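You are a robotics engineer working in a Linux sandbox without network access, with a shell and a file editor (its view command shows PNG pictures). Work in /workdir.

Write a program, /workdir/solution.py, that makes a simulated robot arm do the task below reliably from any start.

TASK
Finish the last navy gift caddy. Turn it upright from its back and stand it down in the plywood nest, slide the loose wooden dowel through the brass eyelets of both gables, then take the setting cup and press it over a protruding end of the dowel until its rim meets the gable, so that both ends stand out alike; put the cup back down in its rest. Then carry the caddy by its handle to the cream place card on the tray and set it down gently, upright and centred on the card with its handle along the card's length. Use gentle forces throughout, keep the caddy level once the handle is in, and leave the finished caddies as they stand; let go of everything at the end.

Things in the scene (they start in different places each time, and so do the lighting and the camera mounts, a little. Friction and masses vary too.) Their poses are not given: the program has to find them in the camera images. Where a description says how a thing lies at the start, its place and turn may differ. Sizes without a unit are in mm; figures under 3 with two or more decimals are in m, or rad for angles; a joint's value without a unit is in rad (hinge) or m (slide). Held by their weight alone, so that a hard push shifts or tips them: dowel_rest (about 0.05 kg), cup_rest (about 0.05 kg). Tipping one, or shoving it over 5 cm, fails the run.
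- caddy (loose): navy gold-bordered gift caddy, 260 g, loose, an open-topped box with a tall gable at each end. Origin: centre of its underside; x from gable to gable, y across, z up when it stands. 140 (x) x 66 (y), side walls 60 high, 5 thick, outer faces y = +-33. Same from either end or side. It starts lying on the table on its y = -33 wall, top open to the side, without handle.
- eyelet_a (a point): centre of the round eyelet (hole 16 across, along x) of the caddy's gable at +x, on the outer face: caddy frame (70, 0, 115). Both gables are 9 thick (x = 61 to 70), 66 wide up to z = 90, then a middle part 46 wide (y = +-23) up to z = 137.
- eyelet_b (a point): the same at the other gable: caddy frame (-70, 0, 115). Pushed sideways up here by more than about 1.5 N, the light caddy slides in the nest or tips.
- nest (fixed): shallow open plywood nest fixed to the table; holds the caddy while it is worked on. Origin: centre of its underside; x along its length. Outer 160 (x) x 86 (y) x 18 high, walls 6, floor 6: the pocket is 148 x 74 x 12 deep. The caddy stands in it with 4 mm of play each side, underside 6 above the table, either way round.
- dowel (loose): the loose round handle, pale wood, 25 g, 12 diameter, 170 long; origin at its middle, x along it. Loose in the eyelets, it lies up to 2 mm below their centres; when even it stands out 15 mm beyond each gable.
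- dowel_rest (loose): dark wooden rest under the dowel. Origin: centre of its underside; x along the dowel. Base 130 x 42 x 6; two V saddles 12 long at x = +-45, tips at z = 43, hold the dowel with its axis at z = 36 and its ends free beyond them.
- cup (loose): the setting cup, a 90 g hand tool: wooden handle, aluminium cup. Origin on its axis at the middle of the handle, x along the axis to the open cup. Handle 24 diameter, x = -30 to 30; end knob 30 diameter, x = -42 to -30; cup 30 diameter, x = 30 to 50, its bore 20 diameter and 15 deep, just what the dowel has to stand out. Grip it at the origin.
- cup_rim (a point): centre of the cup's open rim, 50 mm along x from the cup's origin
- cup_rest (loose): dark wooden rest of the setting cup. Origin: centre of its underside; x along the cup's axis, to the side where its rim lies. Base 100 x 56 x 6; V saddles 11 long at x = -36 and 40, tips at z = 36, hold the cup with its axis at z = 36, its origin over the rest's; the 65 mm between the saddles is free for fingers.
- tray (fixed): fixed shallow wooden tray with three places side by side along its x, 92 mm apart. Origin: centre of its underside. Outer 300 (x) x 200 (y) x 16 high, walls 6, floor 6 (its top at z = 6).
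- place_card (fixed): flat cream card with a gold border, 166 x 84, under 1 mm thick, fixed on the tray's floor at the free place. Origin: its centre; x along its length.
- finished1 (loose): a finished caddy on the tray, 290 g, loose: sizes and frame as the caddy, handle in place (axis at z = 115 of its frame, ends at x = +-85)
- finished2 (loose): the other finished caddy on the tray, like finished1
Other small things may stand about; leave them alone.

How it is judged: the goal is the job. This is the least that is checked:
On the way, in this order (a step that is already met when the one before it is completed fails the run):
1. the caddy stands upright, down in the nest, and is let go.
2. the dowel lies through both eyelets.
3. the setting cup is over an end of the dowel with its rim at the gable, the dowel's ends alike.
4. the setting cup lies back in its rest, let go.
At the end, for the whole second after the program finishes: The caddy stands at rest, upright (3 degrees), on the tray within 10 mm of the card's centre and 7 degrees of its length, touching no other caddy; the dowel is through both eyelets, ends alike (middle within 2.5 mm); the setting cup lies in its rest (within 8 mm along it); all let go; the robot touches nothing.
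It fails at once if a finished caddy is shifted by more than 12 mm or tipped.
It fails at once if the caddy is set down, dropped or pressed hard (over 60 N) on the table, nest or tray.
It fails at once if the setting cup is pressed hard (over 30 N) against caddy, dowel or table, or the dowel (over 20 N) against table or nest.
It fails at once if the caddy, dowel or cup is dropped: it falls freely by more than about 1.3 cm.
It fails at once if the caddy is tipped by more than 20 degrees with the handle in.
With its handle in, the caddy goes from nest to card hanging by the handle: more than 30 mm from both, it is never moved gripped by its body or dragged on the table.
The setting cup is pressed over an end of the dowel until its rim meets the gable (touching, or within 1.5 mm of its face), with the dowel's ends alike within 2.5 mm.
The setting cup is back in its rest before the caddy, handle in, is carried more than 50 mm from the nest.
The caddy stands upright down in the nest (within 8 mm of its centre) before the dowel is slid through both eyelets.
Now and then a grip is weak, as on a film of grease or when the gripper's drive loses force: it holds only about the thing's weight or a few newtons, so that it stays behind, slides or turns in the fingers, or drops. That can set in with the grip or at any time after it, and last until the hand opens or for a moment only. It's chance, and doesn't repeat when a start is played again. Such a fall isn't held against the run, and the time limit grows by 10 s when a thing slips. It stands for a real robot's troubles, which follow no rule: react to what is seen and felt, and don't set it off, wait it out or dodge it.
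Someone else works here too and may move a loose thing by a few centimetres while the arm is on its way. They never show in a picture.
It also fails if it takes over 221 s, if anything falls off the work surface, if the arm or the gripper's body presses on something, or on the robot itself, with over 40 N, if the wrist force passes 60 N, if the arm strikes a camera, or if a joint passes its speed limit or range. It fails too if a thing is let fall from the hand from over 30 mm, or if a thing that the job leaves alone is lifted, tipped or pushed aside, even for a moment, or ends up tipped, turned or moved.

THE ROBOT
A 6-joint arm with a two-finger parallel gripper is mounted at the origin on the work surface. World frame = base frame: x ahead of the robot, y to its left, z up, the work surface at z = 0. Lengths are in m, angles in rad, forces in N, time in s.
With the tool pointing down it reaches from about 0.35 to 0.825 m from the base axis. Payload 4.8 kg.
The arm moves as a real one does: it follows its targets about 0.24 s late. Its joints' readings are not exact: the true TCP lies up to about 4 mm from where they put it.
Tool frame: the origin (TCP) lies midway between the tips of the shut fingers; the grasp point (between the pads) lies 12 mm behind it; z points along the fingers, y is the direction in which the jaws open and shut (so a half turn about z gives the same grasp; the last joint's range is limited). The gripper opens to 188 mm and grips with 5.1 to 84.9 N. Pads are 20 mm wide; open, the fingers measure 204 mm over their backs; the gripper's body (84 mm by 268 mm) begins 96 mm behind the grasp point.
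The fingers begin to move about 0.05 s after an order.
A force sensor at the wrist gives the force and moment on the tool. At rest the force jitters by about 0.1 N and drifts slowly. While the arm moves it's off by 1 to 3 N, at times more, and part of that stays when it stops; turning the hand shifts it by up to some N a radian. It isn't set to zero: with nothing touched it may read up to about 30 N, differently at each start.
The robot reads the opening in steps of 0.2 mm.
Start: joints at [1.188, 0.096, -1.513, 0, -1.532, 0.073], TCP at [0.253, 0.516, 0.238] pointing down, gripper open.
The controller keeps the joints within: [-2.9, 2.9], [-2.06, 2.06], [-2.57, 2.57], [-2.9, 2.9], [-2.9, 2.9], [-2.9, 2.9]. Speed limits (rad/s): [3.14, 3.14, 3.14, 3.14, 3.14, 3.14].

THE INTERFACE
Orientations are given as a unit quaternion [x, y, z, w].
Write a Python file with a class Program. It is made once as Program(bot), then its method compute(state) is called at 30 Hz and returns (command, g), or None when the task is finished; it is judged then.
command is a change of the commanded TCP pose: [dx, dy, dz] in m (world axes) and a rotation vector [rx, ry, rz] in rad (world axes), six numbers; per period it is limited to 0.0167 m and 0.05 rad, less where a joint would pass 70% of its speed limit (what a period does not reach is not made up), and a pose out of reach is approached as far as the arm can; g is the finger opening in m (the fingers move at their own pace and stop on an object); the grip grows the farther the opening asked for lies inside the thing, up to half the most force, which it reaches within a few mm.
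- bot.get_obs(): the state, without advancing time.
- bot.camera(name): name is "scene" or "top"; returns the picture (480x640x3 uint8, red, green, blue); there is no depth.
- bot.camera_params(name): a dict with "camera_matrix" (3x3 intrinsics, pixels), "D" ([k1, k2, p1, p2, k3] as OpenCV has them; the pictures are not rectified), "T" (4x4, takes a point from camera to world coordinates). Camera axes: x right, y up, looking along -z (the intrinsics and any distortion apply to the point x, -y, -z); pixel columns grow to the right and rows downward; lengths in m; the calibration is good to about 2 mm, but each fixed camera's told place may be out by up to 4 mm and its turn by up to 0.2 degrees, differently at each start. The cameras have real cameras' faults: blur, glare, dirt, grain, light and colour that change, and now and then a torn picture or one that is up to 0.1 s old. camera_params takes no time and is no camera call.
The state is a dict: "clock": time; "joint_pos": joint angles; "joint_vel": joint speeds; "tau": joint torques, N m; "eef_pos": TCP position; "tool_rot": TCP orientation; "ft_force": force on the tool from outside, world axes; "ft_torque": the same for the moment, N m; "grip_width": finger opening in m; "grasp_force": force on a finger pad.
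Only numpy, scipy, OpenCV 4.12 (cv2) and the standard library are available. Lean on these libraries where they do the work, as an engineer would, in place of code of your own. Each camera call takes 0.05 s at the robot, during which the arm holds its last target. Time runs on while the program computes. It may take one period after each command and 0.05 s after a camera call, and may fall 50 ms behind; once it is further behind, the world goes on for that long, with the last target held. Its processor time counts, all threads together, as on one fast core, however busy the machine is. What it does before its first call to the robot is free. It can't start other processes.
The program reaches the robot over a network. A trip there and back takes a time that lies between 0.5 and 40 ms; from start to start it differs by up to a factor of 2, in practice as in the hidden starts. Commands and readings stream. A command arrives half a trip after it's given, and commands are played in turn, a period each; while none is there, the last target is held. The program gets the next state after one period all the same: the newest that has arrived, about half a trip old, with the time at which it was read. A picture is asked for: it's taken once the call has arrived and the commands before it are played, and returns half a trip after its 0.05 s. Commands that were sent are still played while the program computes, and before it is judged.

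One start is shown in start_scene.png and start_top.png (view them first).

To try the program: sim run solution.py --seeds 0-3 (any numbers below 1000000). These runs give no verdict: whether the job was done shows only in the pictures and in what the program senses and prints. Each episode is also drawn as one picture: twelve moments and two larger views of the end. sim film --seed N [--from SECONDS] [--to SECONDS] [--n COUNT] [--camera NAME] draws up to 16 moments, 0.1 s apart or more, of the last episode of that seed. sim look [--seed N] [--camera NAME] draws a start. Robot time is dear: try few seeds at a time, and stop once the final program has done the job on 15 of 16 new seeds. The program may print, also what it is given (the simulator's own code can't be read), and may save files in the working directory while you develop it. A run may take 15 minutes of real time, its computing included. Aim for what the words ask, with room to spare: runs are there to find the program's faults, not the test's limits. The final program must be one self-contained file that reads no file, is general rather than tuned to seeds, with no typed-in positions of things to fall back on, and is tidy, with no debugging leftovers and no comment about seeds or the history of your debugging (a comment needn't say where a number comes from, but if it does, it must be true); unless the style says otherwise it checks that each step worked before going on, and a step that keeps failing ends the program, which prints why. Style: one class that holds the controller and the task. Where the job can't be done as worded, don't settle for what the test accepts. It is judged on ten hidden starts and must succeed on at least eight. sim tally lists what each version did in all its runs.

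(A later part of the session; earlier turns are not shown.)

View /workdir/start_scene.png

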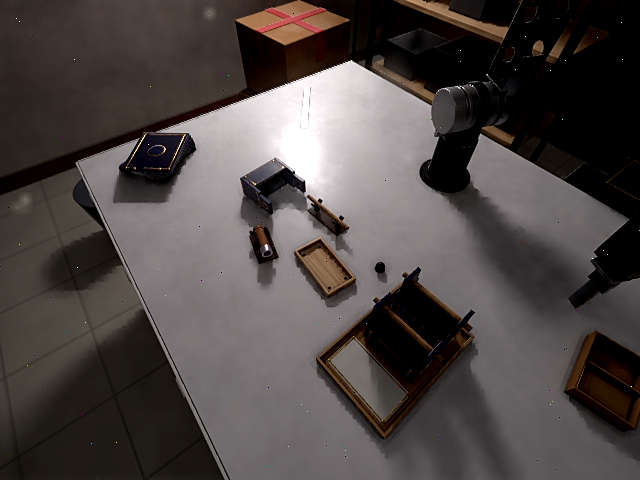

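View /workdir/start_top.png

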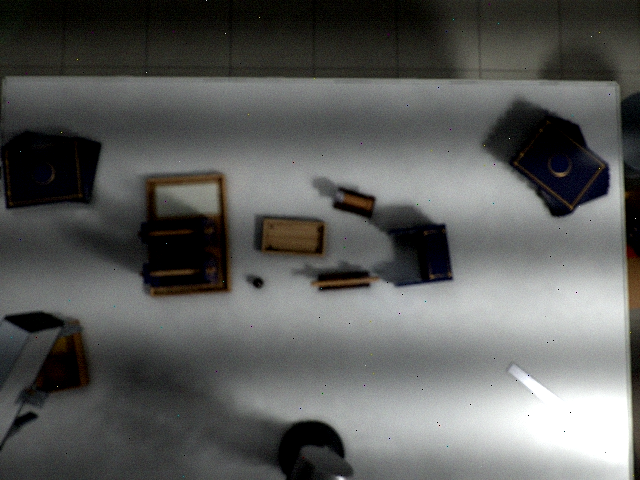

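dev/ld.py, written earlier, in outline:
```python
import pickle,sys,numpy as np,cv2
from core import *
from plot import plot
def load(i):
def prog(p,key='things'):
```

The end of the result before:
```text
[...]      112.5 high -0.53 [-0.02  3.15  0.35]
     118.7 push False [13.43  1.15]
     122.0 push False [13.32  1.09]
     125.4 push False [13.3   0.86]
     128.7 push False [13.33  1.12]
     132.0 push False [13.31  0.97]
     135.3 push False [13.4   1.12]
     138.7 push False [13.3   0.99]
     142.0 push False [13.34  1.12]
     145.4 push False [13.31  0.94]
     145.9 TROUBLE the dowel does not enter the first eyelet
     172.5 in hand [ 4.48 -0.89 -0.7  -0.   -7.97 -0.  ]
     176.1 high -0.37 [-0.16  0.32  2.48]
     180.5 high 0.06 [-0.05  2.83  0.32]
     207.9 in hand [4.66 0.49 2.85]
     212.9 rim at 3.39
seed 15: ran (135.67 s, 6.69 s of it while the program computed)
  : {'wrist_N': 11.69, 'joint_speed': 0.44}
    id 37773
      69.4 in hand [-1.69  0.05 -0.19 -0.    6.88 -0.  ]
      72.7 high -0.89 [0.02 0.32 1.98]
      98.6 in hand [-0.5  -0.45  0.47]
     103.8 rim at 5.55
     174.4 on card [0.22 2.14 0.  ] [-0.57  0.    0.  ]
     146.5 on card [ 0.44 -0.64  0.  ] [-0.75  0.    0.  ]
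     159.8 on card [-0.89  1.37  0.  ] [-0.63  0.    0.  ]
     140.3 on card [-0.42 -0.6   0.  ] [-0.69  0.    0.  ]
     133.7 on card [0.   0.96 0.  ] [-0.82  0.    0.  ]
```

```bash
cd /workdir; awk '/^seed 8:/,/^seed 9:/' dev/log_8-15.txt | sed -n 18,45p; awk '/^seed 1[234]:/,/^seed 15:/' dev/log_8-15.txt | cut -c1-260 | grep -v push; python3 dev/ld.py 64469 72 114; cp dev/p.png dev/p2.png; python3 dev/ld.py 2930 76 95; cp dev/p.png dev/p3.png;  python3 dev/ld.py 39313 96 125
```

View /workdir/dev/p2.png

View /workdir/dev/p.png

View /workdir/dev/p3.png

```text
      49.9 caddy [(0.96, [530.0, -240.0, 0.0], 0)]
      49.9 caddy off [ 1.43  0.22  0.    0.    0.   -1.65]
      49.9 rod dowel [(0.9, [428.0, -76.0, 36.0])]
      49.9 rod cup [(0.62, [672.0, -167.0, 36.0])]
      49.9 dowel offset [ 154.39 -116.36  -77.  ] cup [-0.12  0.   36.  ]
      49.9 step nest_caddy
      49.9 way 36.14 [ 0.53 -0.16]
      54.7 confirm caddy 1.28 1.25 [0.25 0.  ] 0.15
      67.8 seat [ 0.1  -0.22 -0.04  0.21 -0.25  4.02]
      71.0 caddy [(0.56, [540.0, 76.0, 6.0], 0)]
      71.0 caddy off [-1.86 -0.36  0.    0.    0.   -8.69]
      71.0 rod dowel [(0.87, [427.0, -76.0, 36.0]), (-0.06, [541.0, 87.0, 119.0])]
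      71.0 rod cup [(0.65, [672.0, -168.0, 36.0])]
      71.0 dowel offset [-157.53  103.87  -83.  ] cup [-0.26  0.   36.  ]
      71.0 step thread_dowel
      74.7 confirm dowel 0.89 0.86 [0.6  1.28] -0.07
      79.2 TROUBLE the grip on the dowel went weak
      91.0 caddy [(0.58, [540.0, 76.0, 6.0], 0)]
      91.0 caddy off [-0.15 -0.03  0.    0.    0.   -7.91]
      91.0 rod dowel [(-0.04, [541.0, 88.0, 119.0]), (0.61, [526.0, -238.0, 6.0]), (0.55, [527.0, -219.0, 6.0]), (0.51, [524.0, -263.0, 6.0]), (0.44, [522.0, -289.0, 6.0]), (0.39, [530.0, -171.0, 6.0]), (0.31, [519.0, -320.0, 6.0])]
      91.0 rod cup [(0.64, [672.0, -167.0, 36.0])]
      91.0 dowel offset [-313.98   -3.21 -113.  ] cup [-0.28  0.   36.  ]
      91.0 step thread_dowel
     104.2 in hand [ 0.85 -0.01  1.74  0.    2.57  0.  ]
     107.4 high -0.54 [0.04 0.37 1.29]
     111.8 high -0.05 [-0.05  2.79  0.32]
     118.8 push True [23.12  0.07]
     124.9 push True [23.39  0.25]
seed 12: stopped at 221.01 s: out of time (221.01 s, 8.45 s of it while the program computed)
  peaks (forces smoothed over 0.04 s; joint_speed as a share of its limit): {'wrist_N': 10.54, 'joint_speed': 0.48}
  printed:
    id 64469
      19.6 offset [1.02 0.07 2.96]
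      20.0 step turn_caddy
      23.9 confirm caddy 0.69 0.69 [0.23 0.24] -0.02
      36.5 stood [ 478.01 -301.01   -1.01]
      40.4 caddy [(0.84, [478.0, -299.0, 0.0], 0)]
      40.4 caddy off [ 1.86 -1.55  0.    0.    0.   -2.84]
      40.4 rod dowel [(0.57, [478.0, 1.0, 36.0])]
      40.4 rod cup [(0.71, [691.0, -138.0, 36.0])]
      40.4 dowel offset [ 217.52 -205.54  -77.  ] cup [-0.8  0.  36. ]
      40.4 step nest_caddy
      40.4 way 37.43 [ 0.58 -0.13]
      45.3 confirm caddy 0.79 0.79 [ 0.07 -0.29] 0.13
      57.4 seat [ 0.08 -0.13  0.28 -0.01 -0.47  1.5 ]
      60.9 caddy [(0.6, [619.0, 41.0, 6.0], 0)]
      60.9 caddy off [-2.3  -0.09  0.    0.    0.   -2.71]
      60.9 rod dowel [(0.56, [478.0, 1.0, 36.0]), (0.01, [622.0, 59.0, 119.0])]
      60.9 rod cup [(0.69, [691.0, -138.0, 36.0])]
      60.9 dowel offset [-62.03 132.64 -83.  ] cup [-0.8  0.  36. ]
      60.9 step thread_dowel
      64.5 confirm dowel 0.59 0.56 [-0.09  2.3 ] -0.03
      67.6 regrip 0.65
      72.4 in hand [  0.95   0.07  -0.25  -0.   -18.58  -0.  ]
      75.7 high -3.33 [0.16 0.08 3.76]
      79.9 high -0.55 [-0.02  4.82  0.14]
     113.9 TROUBLE the dowel does not enter the second eyelet
     128.3 caddy [(0.6, [619.0, 40.0, 6.0], 0)]
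     128.3 caddy off [-0.86  0.18  0.    0.    0.    3.88]
     128.3 rod dowel [(-0.01, [617.0, 27.0, 119.0]), (0.58, [490.0, -287.0, 6.0]), (-0.06, [588.0, 48.0, 17.0]), (0.59, [490.0, -287.0, 6.0]), (0.46, [485.0, -319.0, 9.0]), (0.33, [500.0, -233.0, 11.0])]
     128.3 rod cup [(0.7, [691.0, -138.0, 36.0])]
     128.3 dowel offset [-343.81   75.33 -113.  ] cup [-0.85  0.   36.  ]
     128.3 step thread_dowel
     142.1 in hand [  3.45  -2.36   2.56  -0.   -11.79   0.  ]
     145.2 high -1.05 [0.01 0.47 1.4 ]
     148.2 high -11.0 [0.2  0.37 1.45]
     167.3 caddy [(0.61, [620.0, 41.0, 6.0], 0)]
     167.3 caddy off [ 1.59 -1.14  0.    0.    0.   41.34]
     167.3 rod dowel [(0.23, [618.0, 23.0, 119.0])]
     167.3 rod cup [(0.69, [691.0, -138.0, 36.0])]
     167.3 dowel offset [-18.7   0.    0. ] cup [-0.92  0.   36.  ]
     167.3 step thread_dowel
     175.7 TROUBLE the hand met something on its way
     179.4 caddy [(0.62, [624.0, 45.0, 6.0], 0)]
     179.4 caddy off [  3.51  -2.72   0.     0.     0.   -34.5 ]
     179.4 rod dowel [(0.26, [620.0, 25.0, 119.0]), (-0.12, [585.0, 34.0, 21.0]), (0.44, [619.0, 20.0, 102.0]), (0.1, [586.0, 90.0, 10.0]), (0.4, [622.0, 40.0, 95.0]), (0.36, [627.0, 70.0, 84.0])]
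     179.4 rod cup [(0.69, [691.0, -138.0, 36.0])]
     179.4 dowel offset [-24.95   0.65 -16.61] cup [-0.91  0.   36.  ]
     179.4 step thread_dowel
     193.2 in hand [  1.79  -0.03  -1.68   0.   -56.13  -0.  ]
     197.9 high 4.47 [-0.03  0.24  3.01]
     202.4 high 0.17 [0.02 1.51 0.51]
     218.9 caddy [(0.6, [623.0, 46.0, 6.0], 0)]
     218.9 caddy off [  1.51   0.49   0.     0.     0.   -13.5 ]
     218.9 rod dowel [(0.56, [622.0, 35.0, 119.0])]
     218.9 rod cup [(0.69, [691.0, -138.0, 36.0])]
     218.9 dowel offset [-11.32   0.     0.  ] cup [-0.89  0.   36.  ]
     218.9 step press_cup
seed 13: stopped at 231.01 s: out of time (231.01 s, 10.46 s of it while the program computed)
  peaks (forces smoothed over 0.04 s; joint_speed as a share of its limit): {'wrist_N': 32.87, 'joint_speed': 0.42}; upsets: ['caddy was moved 32 mm at 21.8 s']
  printed:
    id 39313
      19.5 offset [1.75 0.31 2.83]
      19.8 step turn_caddy
      23.8 confirm caddy 0.22 0.79 [-17.28 -26.52] -0.1
      23.8 TROUBLE the caddy was moved
      27.8 caddy [(0.27, [523.0, -326.0, 33.0], 90), (0.27, [523.0, -326.0, 33.0], 90), (0.63, [489.0, -365.0, 33.0], 90), (0.32, [543.0, -299.0, 0.0], 0)]
      27.8 caddy off [ -9.59   0.   -30.13   0.     0.11   0.  ]
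      27.8 rod dowel [(0.74, [505.0, -99.0, 36.0])]
      27.8 rod cup [(0.64, [640.0, -129.0, 36.0])]
      27.8 dowel offset [194.9    3.    68.48] cup [-0.41  0.   36.  ]
      27.8 step turn_caddy
      32.6 confirm caddy 0.76 0.76 [-0.13 -0.13] 0.01
      45.4 stood [ 527.03 -335.25   -1.56]
      49.4 caddy [(0.85, [526.0, -334.0, 0.0], 0)]
      49.4 caddy off [1.29 0.1  0.   0.   0.   1.26]
      49.4 rod dowel [(0.74, [505.0, -99.0, 36.0])]
      49.4 rod cup [(0.64, [640.0, -129.0, 36.0])]
      49.4 dowel offset [ 194.88 -133.68  -77.  ] cup [-0.37  0.   36.  ]
      49.4 step nest_caddy
      49.4 way 0.0 [ 0.57 -0.02]
      54.3 confirm caddy 0.73 0.74 [-0.17 -0.14] -0.09
      58.5 TROUBLE the grip on the caddy went weak
      64.0 caddy [(0.81, [521.0, -330.0, 4.0], 1), (0.87, [521.0, -333.0, 0.0], 0), (0.36, [556.0, -324.0, 33.0], 90), (0.87, [521.0, -333.0, 0.0], 0)]
      64.0 caddy off [-0.23  1.14 -3.77 -4.75 11.89  7.36]
      64.0 rod dowel [(0.76, [505.0, -99.0, 36.0])]
      64.0 rod cup [(0.64, [640.0, -129.0, 36.0])]
      64.0 dowel offset [ 188.13 -138.78  -77.  ] cup [-0.32 -0.   36.  ]
      64.0 step nest_caddy
      64.0 way 0.0 [ 0.57 -0.02]
      68.9 confirm caddy 0.74 0.74 [0.25 0.73] -0.75
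      82.9 seat [ 0.13  0.22 -0.07  0.09 -0.84  1.23]
      86.3 caddy [(0.56, [583.0, 83.0, 6.0], 0)]
      86.3 caddy off [-1.54 -0.48  0.    0.    0.   -2.28]
      86.3 rod dowel [(0.71, [505.0, -99.0, 36.0]), (-0.01, [583.0, 84.0, 119.0])]
      86.3 rod cup [(0.62, [640.0, -129.0, 36.0])]
      86.3 dowel offset [-193.68   39.52  -83.  ] cup [-0.37  0.   36.  ]
      86.3 step thread_dowel
      90.2 confirm dowel 0.83 0.82 [-0.44  1.28] -0.0
      96.5 in hand [ 1.86  0.12 -0.5  -0.    1.07  0.  ]
      99.6 high -3.82 [0.1  0.1  3.98]
     104.0 high -0.6 [0.03 1.28 0.52]
     140.4 TROUBLE the dowel does not enter the second eyelet
     154.8 caddy [(0.56, [581.0, 81.0, 6.0], 0)]
     154.8 caddy off [-1.51  0.78  0.    0.    0.    6.12]
     154.8 rod dowel [(-0.02, [580.0, 70.0, 119.0]), (0.74, [555.0, -299.0, 6.0]), (0.67, [550.0, -321.0, 6.0]), (0.58, [563.0, -264.0, 10.0]), (0.2, [542.0, 91.0, 37.0]), (0.5, [543.0, -357.0, 6.0]), (0.48, [568.0, -240.0, 9.0])]
     154.8 rod cup [(0.64, [640.0, -129.0, 36.0])]
     154.8 dowel offset [-377.57  -49.92 -113.  ] cup [-0.46  0.   36.  ]
     154.8 step thread_dowel
     168.9 in hand [  1.04  -0.1    1.57  -0.   -11.01  -0.  ]
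     172.6 high 0.02 [-0.21  0.32  2.69]
     177.1 high 0.28 [0.06 2.27 0.33]
     193.2 caddy [(0.54, [581.0, 81.0, 6.0], 0)]
     193.2 caddy off [0.08 0.63 0.   0.   0.   6.83]
     193.2 rod dowel [(0.63, [580.0, 72.0, 119.0])]
     193.2 rod cup [(0.64, [640.0, -129.0, 36.0])]
     193.2 dowel offset [-9.06 -0.    0.  ] cup [-0.41  0.   36.  ]
     193.2 step press_cup
     197.5 confirm cup 0.83 0.82 [0.01 0.01] 0.06
     203.8 in hand [-0.74 -0.   -1.04]
     208.5 rim at 0.38
     209.6 press [ 0.02 -0.06  0.27]
     214.8 cup down [-0.   -0.34 -0.34  0.42 -0.17 -1.95]
     218.4 caddy [(0.52, [582.0, 83.0, 6.0], 0)]
     218.4 caddy off [1.22 0.73 0.   0.   0.   5.88]
     218.4 rod dowel [(0.62, [582.0, 82.0, 119.0])]
     218.4 rod cup [(0.63, [640.0, -128.0, 36.0])]
     218.4 dowel offset [-0.09 -0.    0.  ] cup [-0.74  0.   36.  ]
     218.4 on card [286.85 152.68   0.  ] [-0.09 -0.    0.  ]
     218.4 step deliver
seed 14: stopped at 231.01 s: out of time (231.01 s, 12.41 s of it while the program computed)
  peaks (forces smoothed over 0.04 s; joint_speed as a share of its limit): {'wrist_N': 14.63, 'joint_speed': 0.59}
  printed:
    id 104060
      20.4 offset [ 3.32 -1.99  2.78]
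      20.7 step turn_caddy
      24.7 confirm caddy 0.68 0.68 [-0.11  0.17] -0.05
      37.3 stood [ 482.78 -306.86   -0.1 ]
      41.6 caddy [(0.85, [484.0, -305.0, 0.0], 0)]
      41.6 caddy off [-0.49 -1.8   0.    0.    0.   -6.92]
      41.6 rod dowel [(0.65, [461.0, -1.0, 36.0])]
      41.6 rod cup [(0.52, [678.0, -207.0, 36.0])]
      41.6 dowel offset [  72.52 -295.79  -77.  ] cup [ 0.17  0.   36.  ]
      41.6 step nest_caddy
      41.6 way 28.4 [ 0.55 -0.21]
      46.1 confirm caddy 0.98 1.32 [-68.65 -27.61] -112.36
      46.1 TROUBLE the caddy was moved
      49.9 caddy [(0.87, [484.0, -305.0, 0.0], 0), (0.87, [484.0, -305.0, 0.0], 0), (0.47, [489.0, -273.0, 33.0], 90), (0.87, [484.0, -305.0, 0.0], 0)]
      49.9 caddy off [-0.01  0.03  0.    0.    0.    0.19]
      49.9 rod dowel [(0.67, [461.0, -2.0, 36.0])]
      49.9 rod cup [(0.59, [678.0, -207.0, 36.0])]
      49.9 dowel offset [  72.44 -295.75  -77.  ] cup [-0.23  0.   36.  ]
      49.9 step nest_caddy
      49.9 way 28.54 [ 0.55 -0.21]
      54.3 confirm caddy 0.94 1.22 [-66.9  -24.56] -112.3
      54.3 TROUBLE the caddy was moved
      58.1 caddy [(0.83, [484.0, -305.0, 0.0], 0), (0.83, [484.0, -305.0, 0.0], 0), (0.45, [489.0, -273.0, 33.0], 90), (0.83, [484.0, -305.0, 0.0], 0)]
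      58.1 caddy off [-0.01  0.09  0.    0.    0.    1.77]
      58.1 rod dowel [(0.65, [461.0, -1.0, 36.0])]
      58.1 rod cup [(0.6, [678.0, -207.0, 36.0])]
      58.1 dowel offset [  71.75 -296.27  -77.  ] cup [-0.07  0.   36.  ]
      58.1 step nest_caddy
      58.1 way 29.32 [ 0.57 -0.21]
      62.5 confirm caddy 0.93 1.12 [-64.7  -21.14] -112.37
      75.3 seat [ 0.28 -0.23  4.62  0.67 -0.88  4.05]
      75.3 TROUBLE the caddy did not reach the nest's floor
      79.3 caddy [(0.48, [575.0, 73.0, 11.0], 0), (0.04, [489.0, -306.0, 0.0], 0), (0.25, [604.0, 62.0, 33.0], 90), (0.47, [571.0, 69.0, 0.0], 0), (0.49, [572.0, 70.0, 4.0], 1), (0.48, [571.0, 70.0, 4.0], 1), (0.5, [572.0, 71.0, 5.0], 0), (0.49, [572.0, 70.0, 
      79.3 caddy off [-1.15  1.42 -6.01  7.74  1.95  8.33]
      79.3 rod dowel [(0.61, [461.0, -1.0, 36.0])]
      79.3 rod cup [(0.59, [678.0, -207.0, 36.0])]
      79.3 dowel offset [-60.47 118.15 -82.49] cup [-0.13  0.   36.  ]
      79.3 step nest_caddy
      79.3 way 58.86 [0.57 0.07]
      93.4 seat [-0.08  0.   -1.29 -0.44  0.91 -0.02]
      96.7 caddy [(0.47, [573.0, 72.0, 6.0], 0)]
      96.7 caddy off [0.12 0.59 0.   0.   0.   4.27]
      96.7 rod dowel [(0.62, [461.0, -1.0, 36.0]), (0.01, [572.0, 80.0, 119.0])]
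      96.7 rod cup [(0.52, [678.0, -207.0, 36.0])]
      96.7 dowel offset [-63.35 118.32 -83.  ] cup [ 0.18  0.   36.  ]
      96.7 step thread_dowel
     100.3 confirm dowel 0.77 0.76 [ 0.72 -0.48] 0.28
     106.7 in hand [ 1.53 -0.85  0.04 -0.    5.81 -0.  ]
     108.2 high -15.26 [-0.02  0.39  1.79]
     112.5 high -0.53 [-0.02  3.15  0.35]
     145.9 TROUBLE the dowel does not enter the first eyelet
     158.7 caddy [(0.51, [573.0, 76.0, 6.0], 0)]
     158.7 caddy off [ 3.44 -0.11  0.    0.    0.    5.21]
     158.7 rod dowel [(0.0, [572.0, 82.0, 119.0]), (0.54, [486.0, -288.0, 6.0]), (0.45, [489.0, -319.0, 6.0]), (0.45, [483.0, -260.0, 6.0]), (0.38, [491.0, -340.0, 6.0]), (0.34, [481.0, -229.0, 6.0])]
     158.7 rod cup [(0.53, [678.0, -207.0, 36.0])]
     158.7 dowel offset [-354.51  118.73 -113.  ] cup [-0.05 -0.   36.  ]
     158.7 step thread_dowel
     172.5 in hand [ 4.48 -0.89 -0.7  -0.   -7.97 -0.  ]
     176.1 high -0.37 [-0.16  0.32  2.48]
     180.5 high 0.06 [-0.05  2.83  0.32]
     196.7 caddy [(0.46, [573.0, 76.0, 6.0], 0)]
     196.7 caddy off [-0.01 -0.32  0.    0.    0.    3.4 ]
     196.7 rod dowel [(0.63, [574.0, 64.0, 119.0])]
     196.7 rod cup [(0.54, [678.0, -207.0, 36.0])]
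     196.7 dowel offset [-11.6   0.    0. ] cup [ 0.31  0.   36.  ]
     196.7 step press_cup
     201.4 confirm cup 0.67 0.66 [ 0.58 -0.25] 0.19
     207.9 in hand [4.66 0.49 2.85]
     212.9 rim at 3.39
     213.9 press [ 0.4  -2.25 -0.04]
     219.6 cup down [-0.09 -0.02 -0.12  0.9  -0.14 -0.71]
     223.4 caddy [(0.43, [573.0, 76.0, 6.0], 0)]
     223.4 caddy off [ 0.07 -0.27  0.    0.    0.    6.82]
     223.4 rod dowel [(0.5, [573.0, 77.0, 119.0])]
     223.4 rod cup [(0.57, [679.0, -209.0, 36.0])]
     223.4 dowel offset [1.42 0.   0.  ] cup [-2.07  0.   36.  ]
     223.4 on card [312.25 119.04   0.  ] [1.42 0.   0.  ]
     223.4 step deliver
seed 15: ran (135.67 s, 6.69 s of it while the program computed)
```

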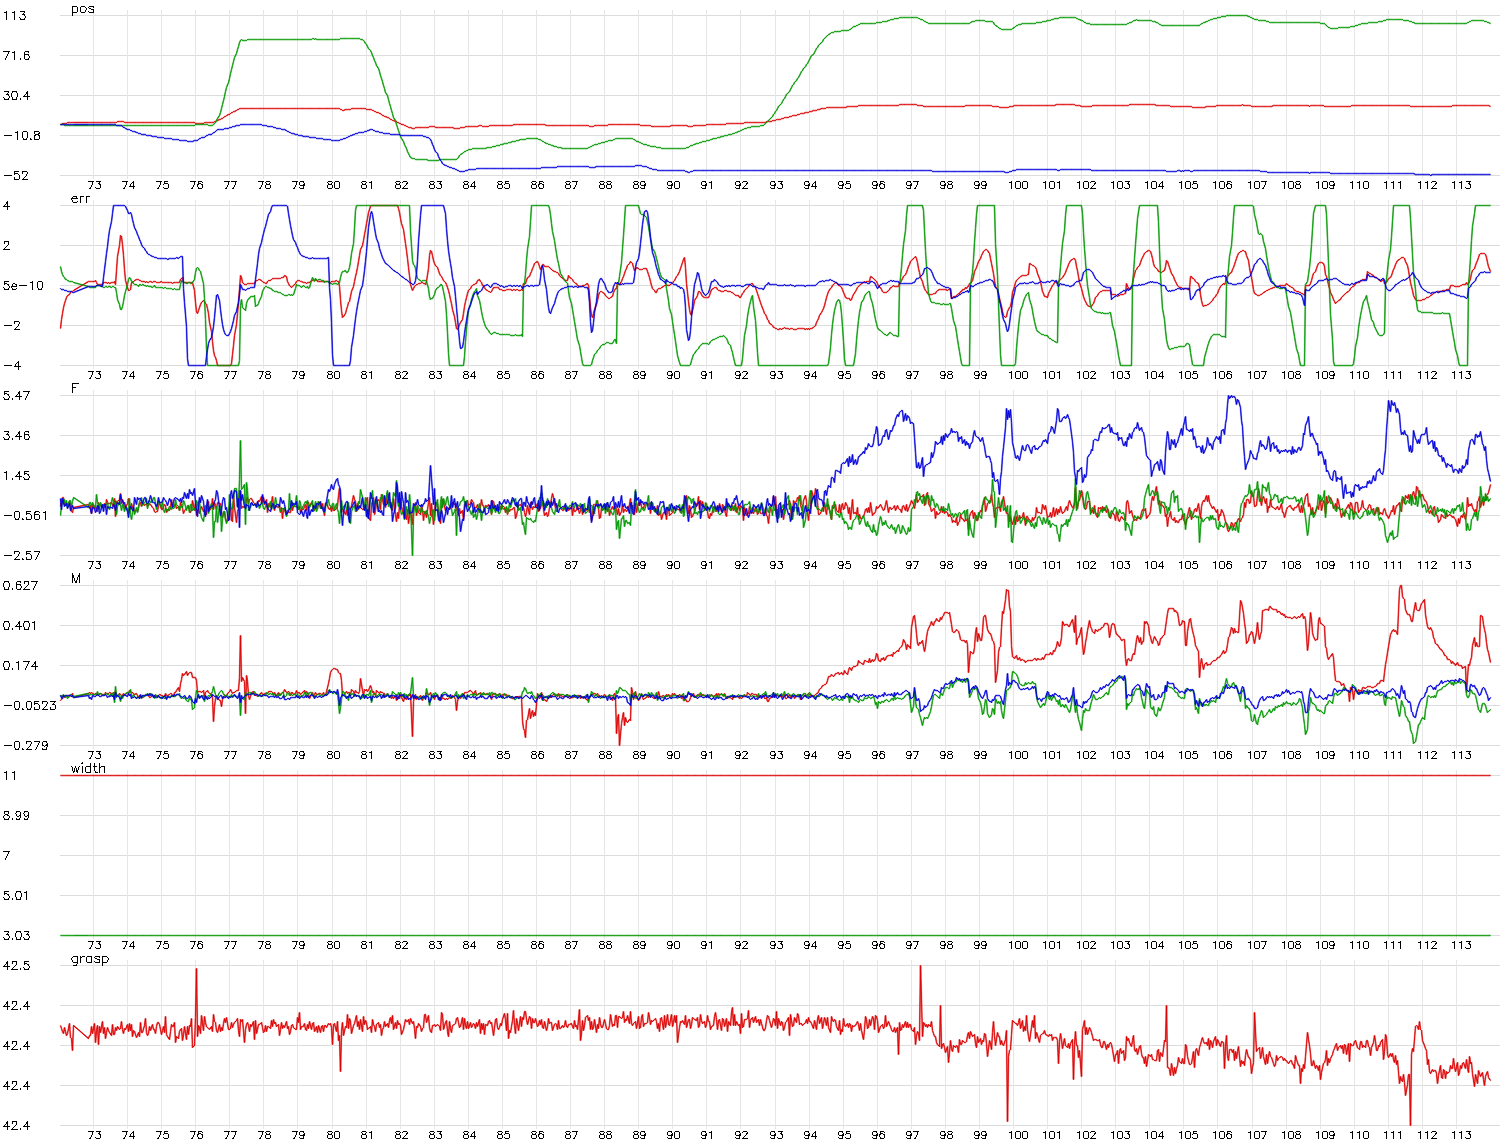

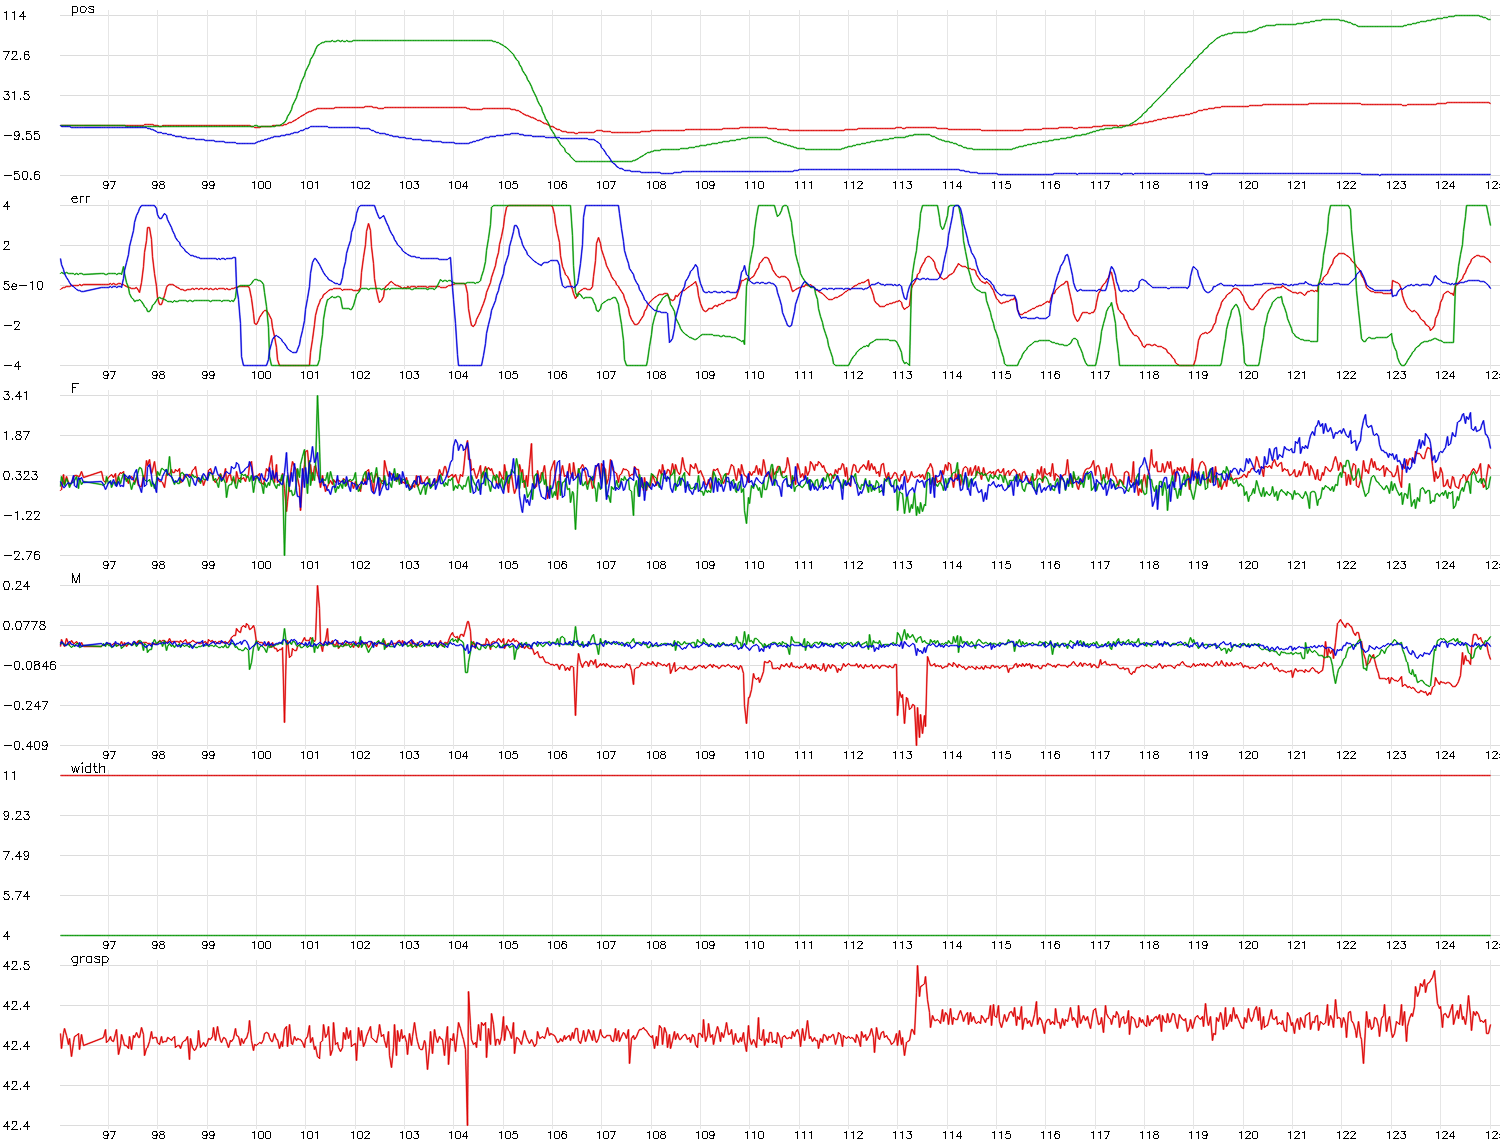

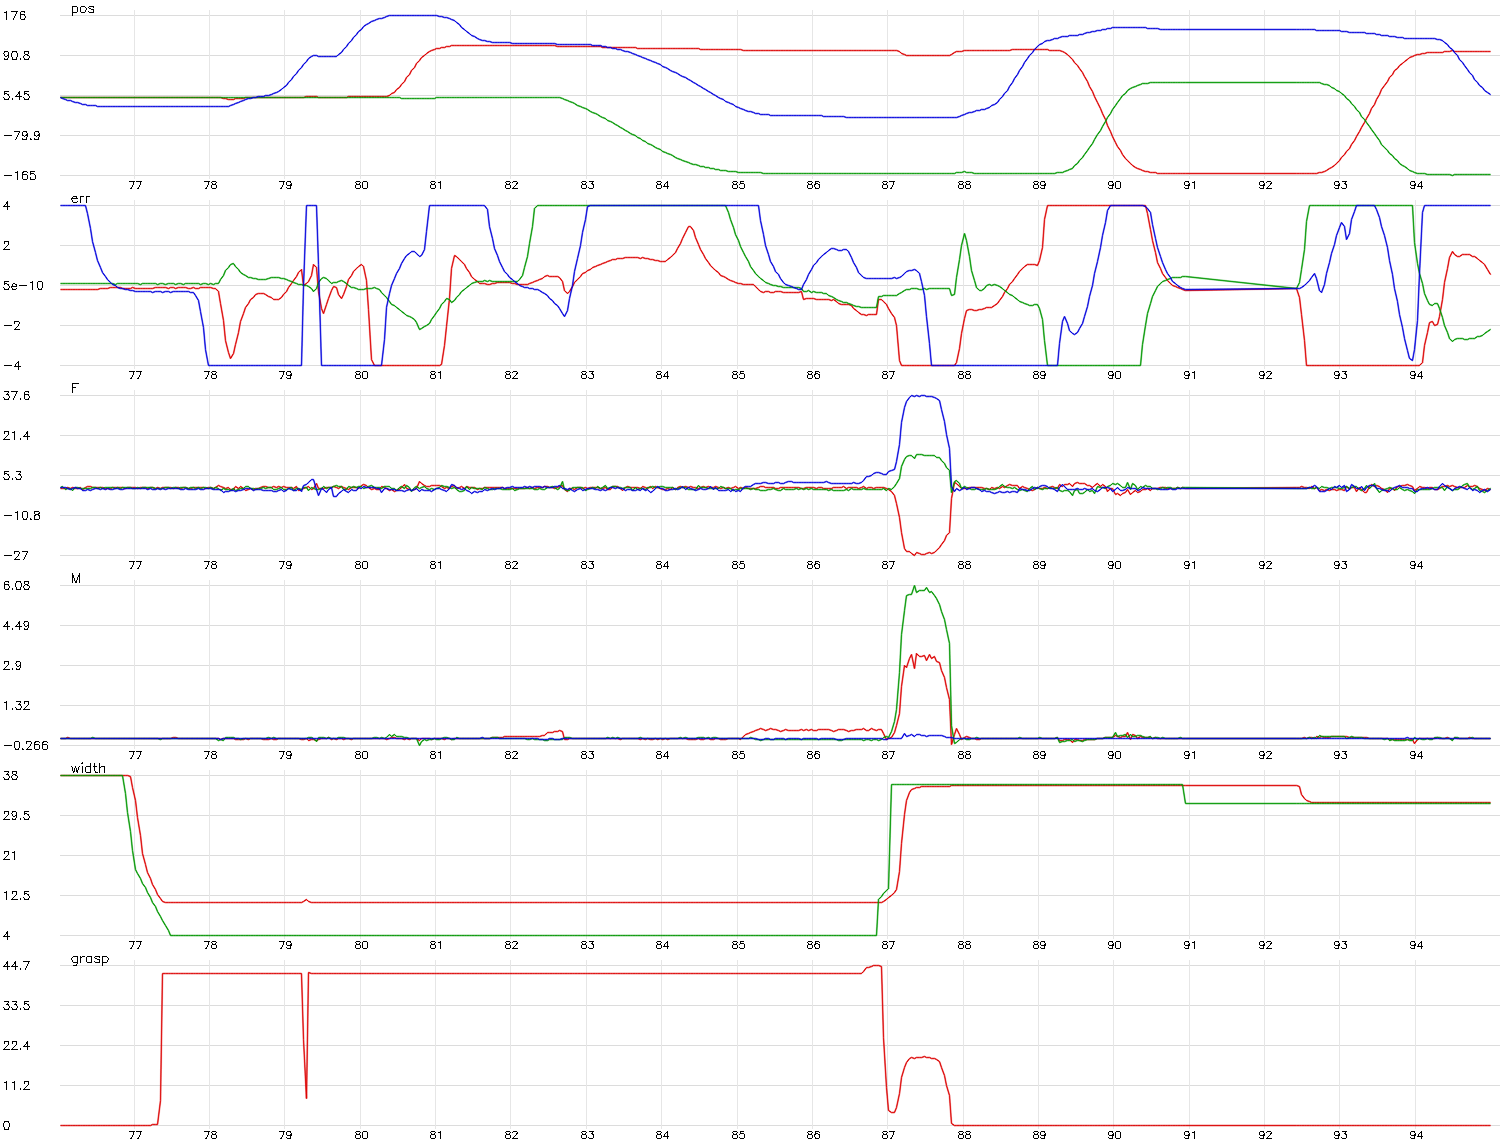

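```bash
cd /workdir; python3 dev/ld.py 104060 63 77; cd dev; cat > a5.py <<'E'
from ld import *
import glob,re
# replay soundings with a moment-led scalar estimate
for f in sorted(glob.glob('log_*.txt')):
  cur=None
  for line in open(f):
    m=re.match(r'\s+id (\d+)',line)
    if m: cur=load(m.group(1))[0]; last=-99
    m=re.match(r'\s+([\d.]+) high (\S+)',line)
    if m:
      t=float(m.group(1)); x=.06 if t-last<6 else .15; last=t
      L=[l for l in cur if t-2<l['clock']<=t+.06]
      W=np.array([np.r_[l['ft_force'],l['ft_torque']]-L[-3]['tare'] for l in L]); H=L[-1]['hand']
      ax=H[:3,0]*np.sign(H[1,0]); arm=np.cross(ax*x,Z)
      f_=(W[:,2]+625*W[:,3:]@arm)/(1+625*arm@arm)
      print(t,m.group(2),x,'noise %.2f mean %.2f'%(f_[:30].std(),f_[:30].mean()),f_[-22:].round(1).tolist())
E
python3 a5.py
```

View /workdir/dev/p.png

```text
107.4 -0.54 0.15 noise 0.05 mean -0.05 [-0.0, -0.1, -0.0, -0.1, -0.0, -0.0, -0.0, -0.0, -0.1, -0.0, -0.1, -0.0, -0.0, 0.0, 0.0, 0.1, 0.1, 0.1, 0.2, 0.2, 0.4, 0.3]
111.8 -0.05 0.06 noise 0.11 mean -0.08 [-0.3, 0.1, -0.1, -0.1, 0.1, 0.1, -0.0, 0.1, -0.1, -0.0, -0.2, -0.2, -0.1, -0.0, -0.1, -0.0, -0.1, -0.1, 0.2, 0.3, 0.4, 0.5]
87.7 -0.52 0.15 noise 0.05 mean 0.03 [0.0, -0.0, 0.0, -0.0, 0.0, 0.0, 0.0, 0.1, -0.0, -0.0, 0.0, 0.0, 0.0, 0.1, 0.1, 0.2, 0.2, 0.3, 0.2, 0.4, 0.4, 0.4]
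96.8 -0.9 0.15 noise 0.05 mean -0.01 [-0.1, -0.0, 0.0, 0.0, -0.1, 0.0, 0.1, 0.1, 0.1, 0.2, 0.2, 0.2, 0.2, 0.2, 0.3, 0.3, 0.3, 0.4, 0.4, 0.5, 0.5, 0.4]
76.6 -1.42 0.15 noise 0.05 mean -0.02 [-0.1, -0.0, -0.1, 0.0, 0.2, -0.1, -0.0, 0.2, 0.0, 0.1, 0.2, 0.2, 0.2, 0.2, 0.3, 0.4, 0.3, 0.3, 0.4, 0.4, 0.5, 0.5]
75.7 -3.33 0.15 noise 0.05 mean -0.00 [-0.0, -0.0, 0.0, -0.0, -0.0, 0.0, 0.1, 0.0, -0.1, -0.0, 0.1, 0.1, 0.2, 0.3, 0.1, 0.4, 0.6, 0.8, 0.7, 0.8, 0.9, 0.8]
79.9 -0.55 0.06 noise 0.09 mean 0.09 [0.0, -0.1, -0.0, -0.5, -0.1, 0.0, -0.1, -0.0, 0.1, 0.0, 0.0, 0.1, 0.1, -0.1, -0.0, 0.0, -0.2, -0.1, 0.3, 1.0, 1.2, 1.7]
145.2 -1.05 0.15 noise 0.05 mean -0.01 [-0.1, -0.0, -0.0, -0.1, -0.1, -0.1, -0.0, -0.0, -0.1, -0.1, -0.0, -0.1, -0.1, -0.0, 0.1, 0.1, 0.2, 0.2, 0.1, 0.3, 0.3, 0.3]
148.2 -11.0 0.06 noise 0.81 mean 0.23 [0.1, 0.0, 0.0, -0.2, 0.1, -0.0, -0.0, 0.1, -0.1, -0.0, 0.1, -0.1, -0.0, 0.0, -0.0, 0.1, 0.1, 0.0, -0.1, 0.2, 0.3, 0.0]
197.9 4.47 0.15 noise 0.04 mean 0.04 [0.0, 0.0, 0.1, 0.2, 0.3, 0.3, 0.3, 0.3, 0.4, 0.6, 0.6, 0.6, 0.6, 0.6, 0.7, 0.8, 0.8, 1.0, 0.9, 1.0, 1.1, 1.2]
202.4 0.17 0.06 noise 0.13 mean -0.10 [0.1, -0.0, 0.2, 0.1, -0.0, 0.1, 0.0, 0.1, -0.1, 0.0, -0.3, -0.1, 0.2, -0.1, 0.0, 0.2, 0.1, 0.3, 0.3, 0.6, 0.6, 0.7]
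99.6 -3.82 0.15 noise 0.05 mean 0.07 [0.1, 0.1, -0.0, 0.2, 0.1, 0.1, 0.1, 0.1, 0.1, 0.1, 0.1, 0.1, 0.1, 0.1, 0.1, 0.1, 0.1, 0.2, 0.2, 0.3, 0.5, 0.4]
104.0 -0.6 0.06 noise 0.13 mean 0.04 [-0.0, 0.1, 0.0, -0.0, 0.0, -0.1, 0.0, 0.1, 0.1, 0.0, -0.0, 0.2, 0.2, -0.1, 0.2, 0.1, 0.1, 0.3, 0.6, 0.8, 0.8, 0.8]
172.6 0.02 0.15 noise 0.05 mean -0.07 [0.0, 0.0, 0.0, 0.1, 0.1, 0.1, 0.2, 0.2, 0.3, 0.3, 0.3, 0.3, 0.4, 0.5, 0.5, 0.4, 0.5, 0.6, 0.6, 0.6, 0.6, 0.6]
177.1 0.28 0.06 noise 0.12 mean 0.04 [0.1, 0.1, -0.1, -0.0, -0.0, -0.0, 0.1, -0.1, -0.1, -0.0, 0.1, 0.1, 0.2, 0.0, 0.1, 0.2, 0.2, 0.5, 0.7, 0.7, 0.7, 0.8]
108.2 -15.26 0.15 noise 0.23 mean -0.03 [0.2, -0.0, -0.0, -0.1, 0.1, -0.1, 0.0, 0.0, -0.1, 0.0, 0.1, -0.0, -0.0, 0.0, -0.0, -0.1, -0.0, -0.0, 0.1, 0.0, 0.0, 0.0]
112.5 -0.53 0.06 noise 0.14 mean -0.05 [0.1, 0.1, -0.0, 0.0, 0.0, -0.1, 0.0, 0.1, 0.0, -0.0, -0.0, 0.0, -0.2, -0.1, -0.0, 0.1, -0.2, 0.0, 0.8, 1.0, 1.6, 1.8]
176.1 -0.37 0.15 noise 0.04 mean -0.02 [-0.0, -0.0, 0.0, 0.1, 0.1, 0.2, 0.2, 0.2, 0.3, 0.3, 0.3, 0.4, 0.4, 0.4, 0.4, 0.5, 0.5, 0.5, 0.5, 0.6, 0.5, 0.5]
180.5 0.06 0.06 noise 0.10 mean 0.04 [-0.1, -0.0, 0.1, 0.0, 0.0, 0.1, 0.1, -0.0, -0.1, -0.0, 0.1, -0.0, -0.1, 0.1, -0.1, -0.0, 0.1, 0.2, 0.5, 0.5, 0.8, 0.9]
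72.7 -0.89 0.15 noise 0.05 mean -0.00 [0.0, -0.0, -0.1, -0.0, -0.0, -0.1, -0.1, 0.0, 0.1, 0.1, 0.2, 0.2, 0.2, 0.3, 0.2, 0.3, 0.3, 0.5, 0.4, 0.5, 0.5, 0.5]
```

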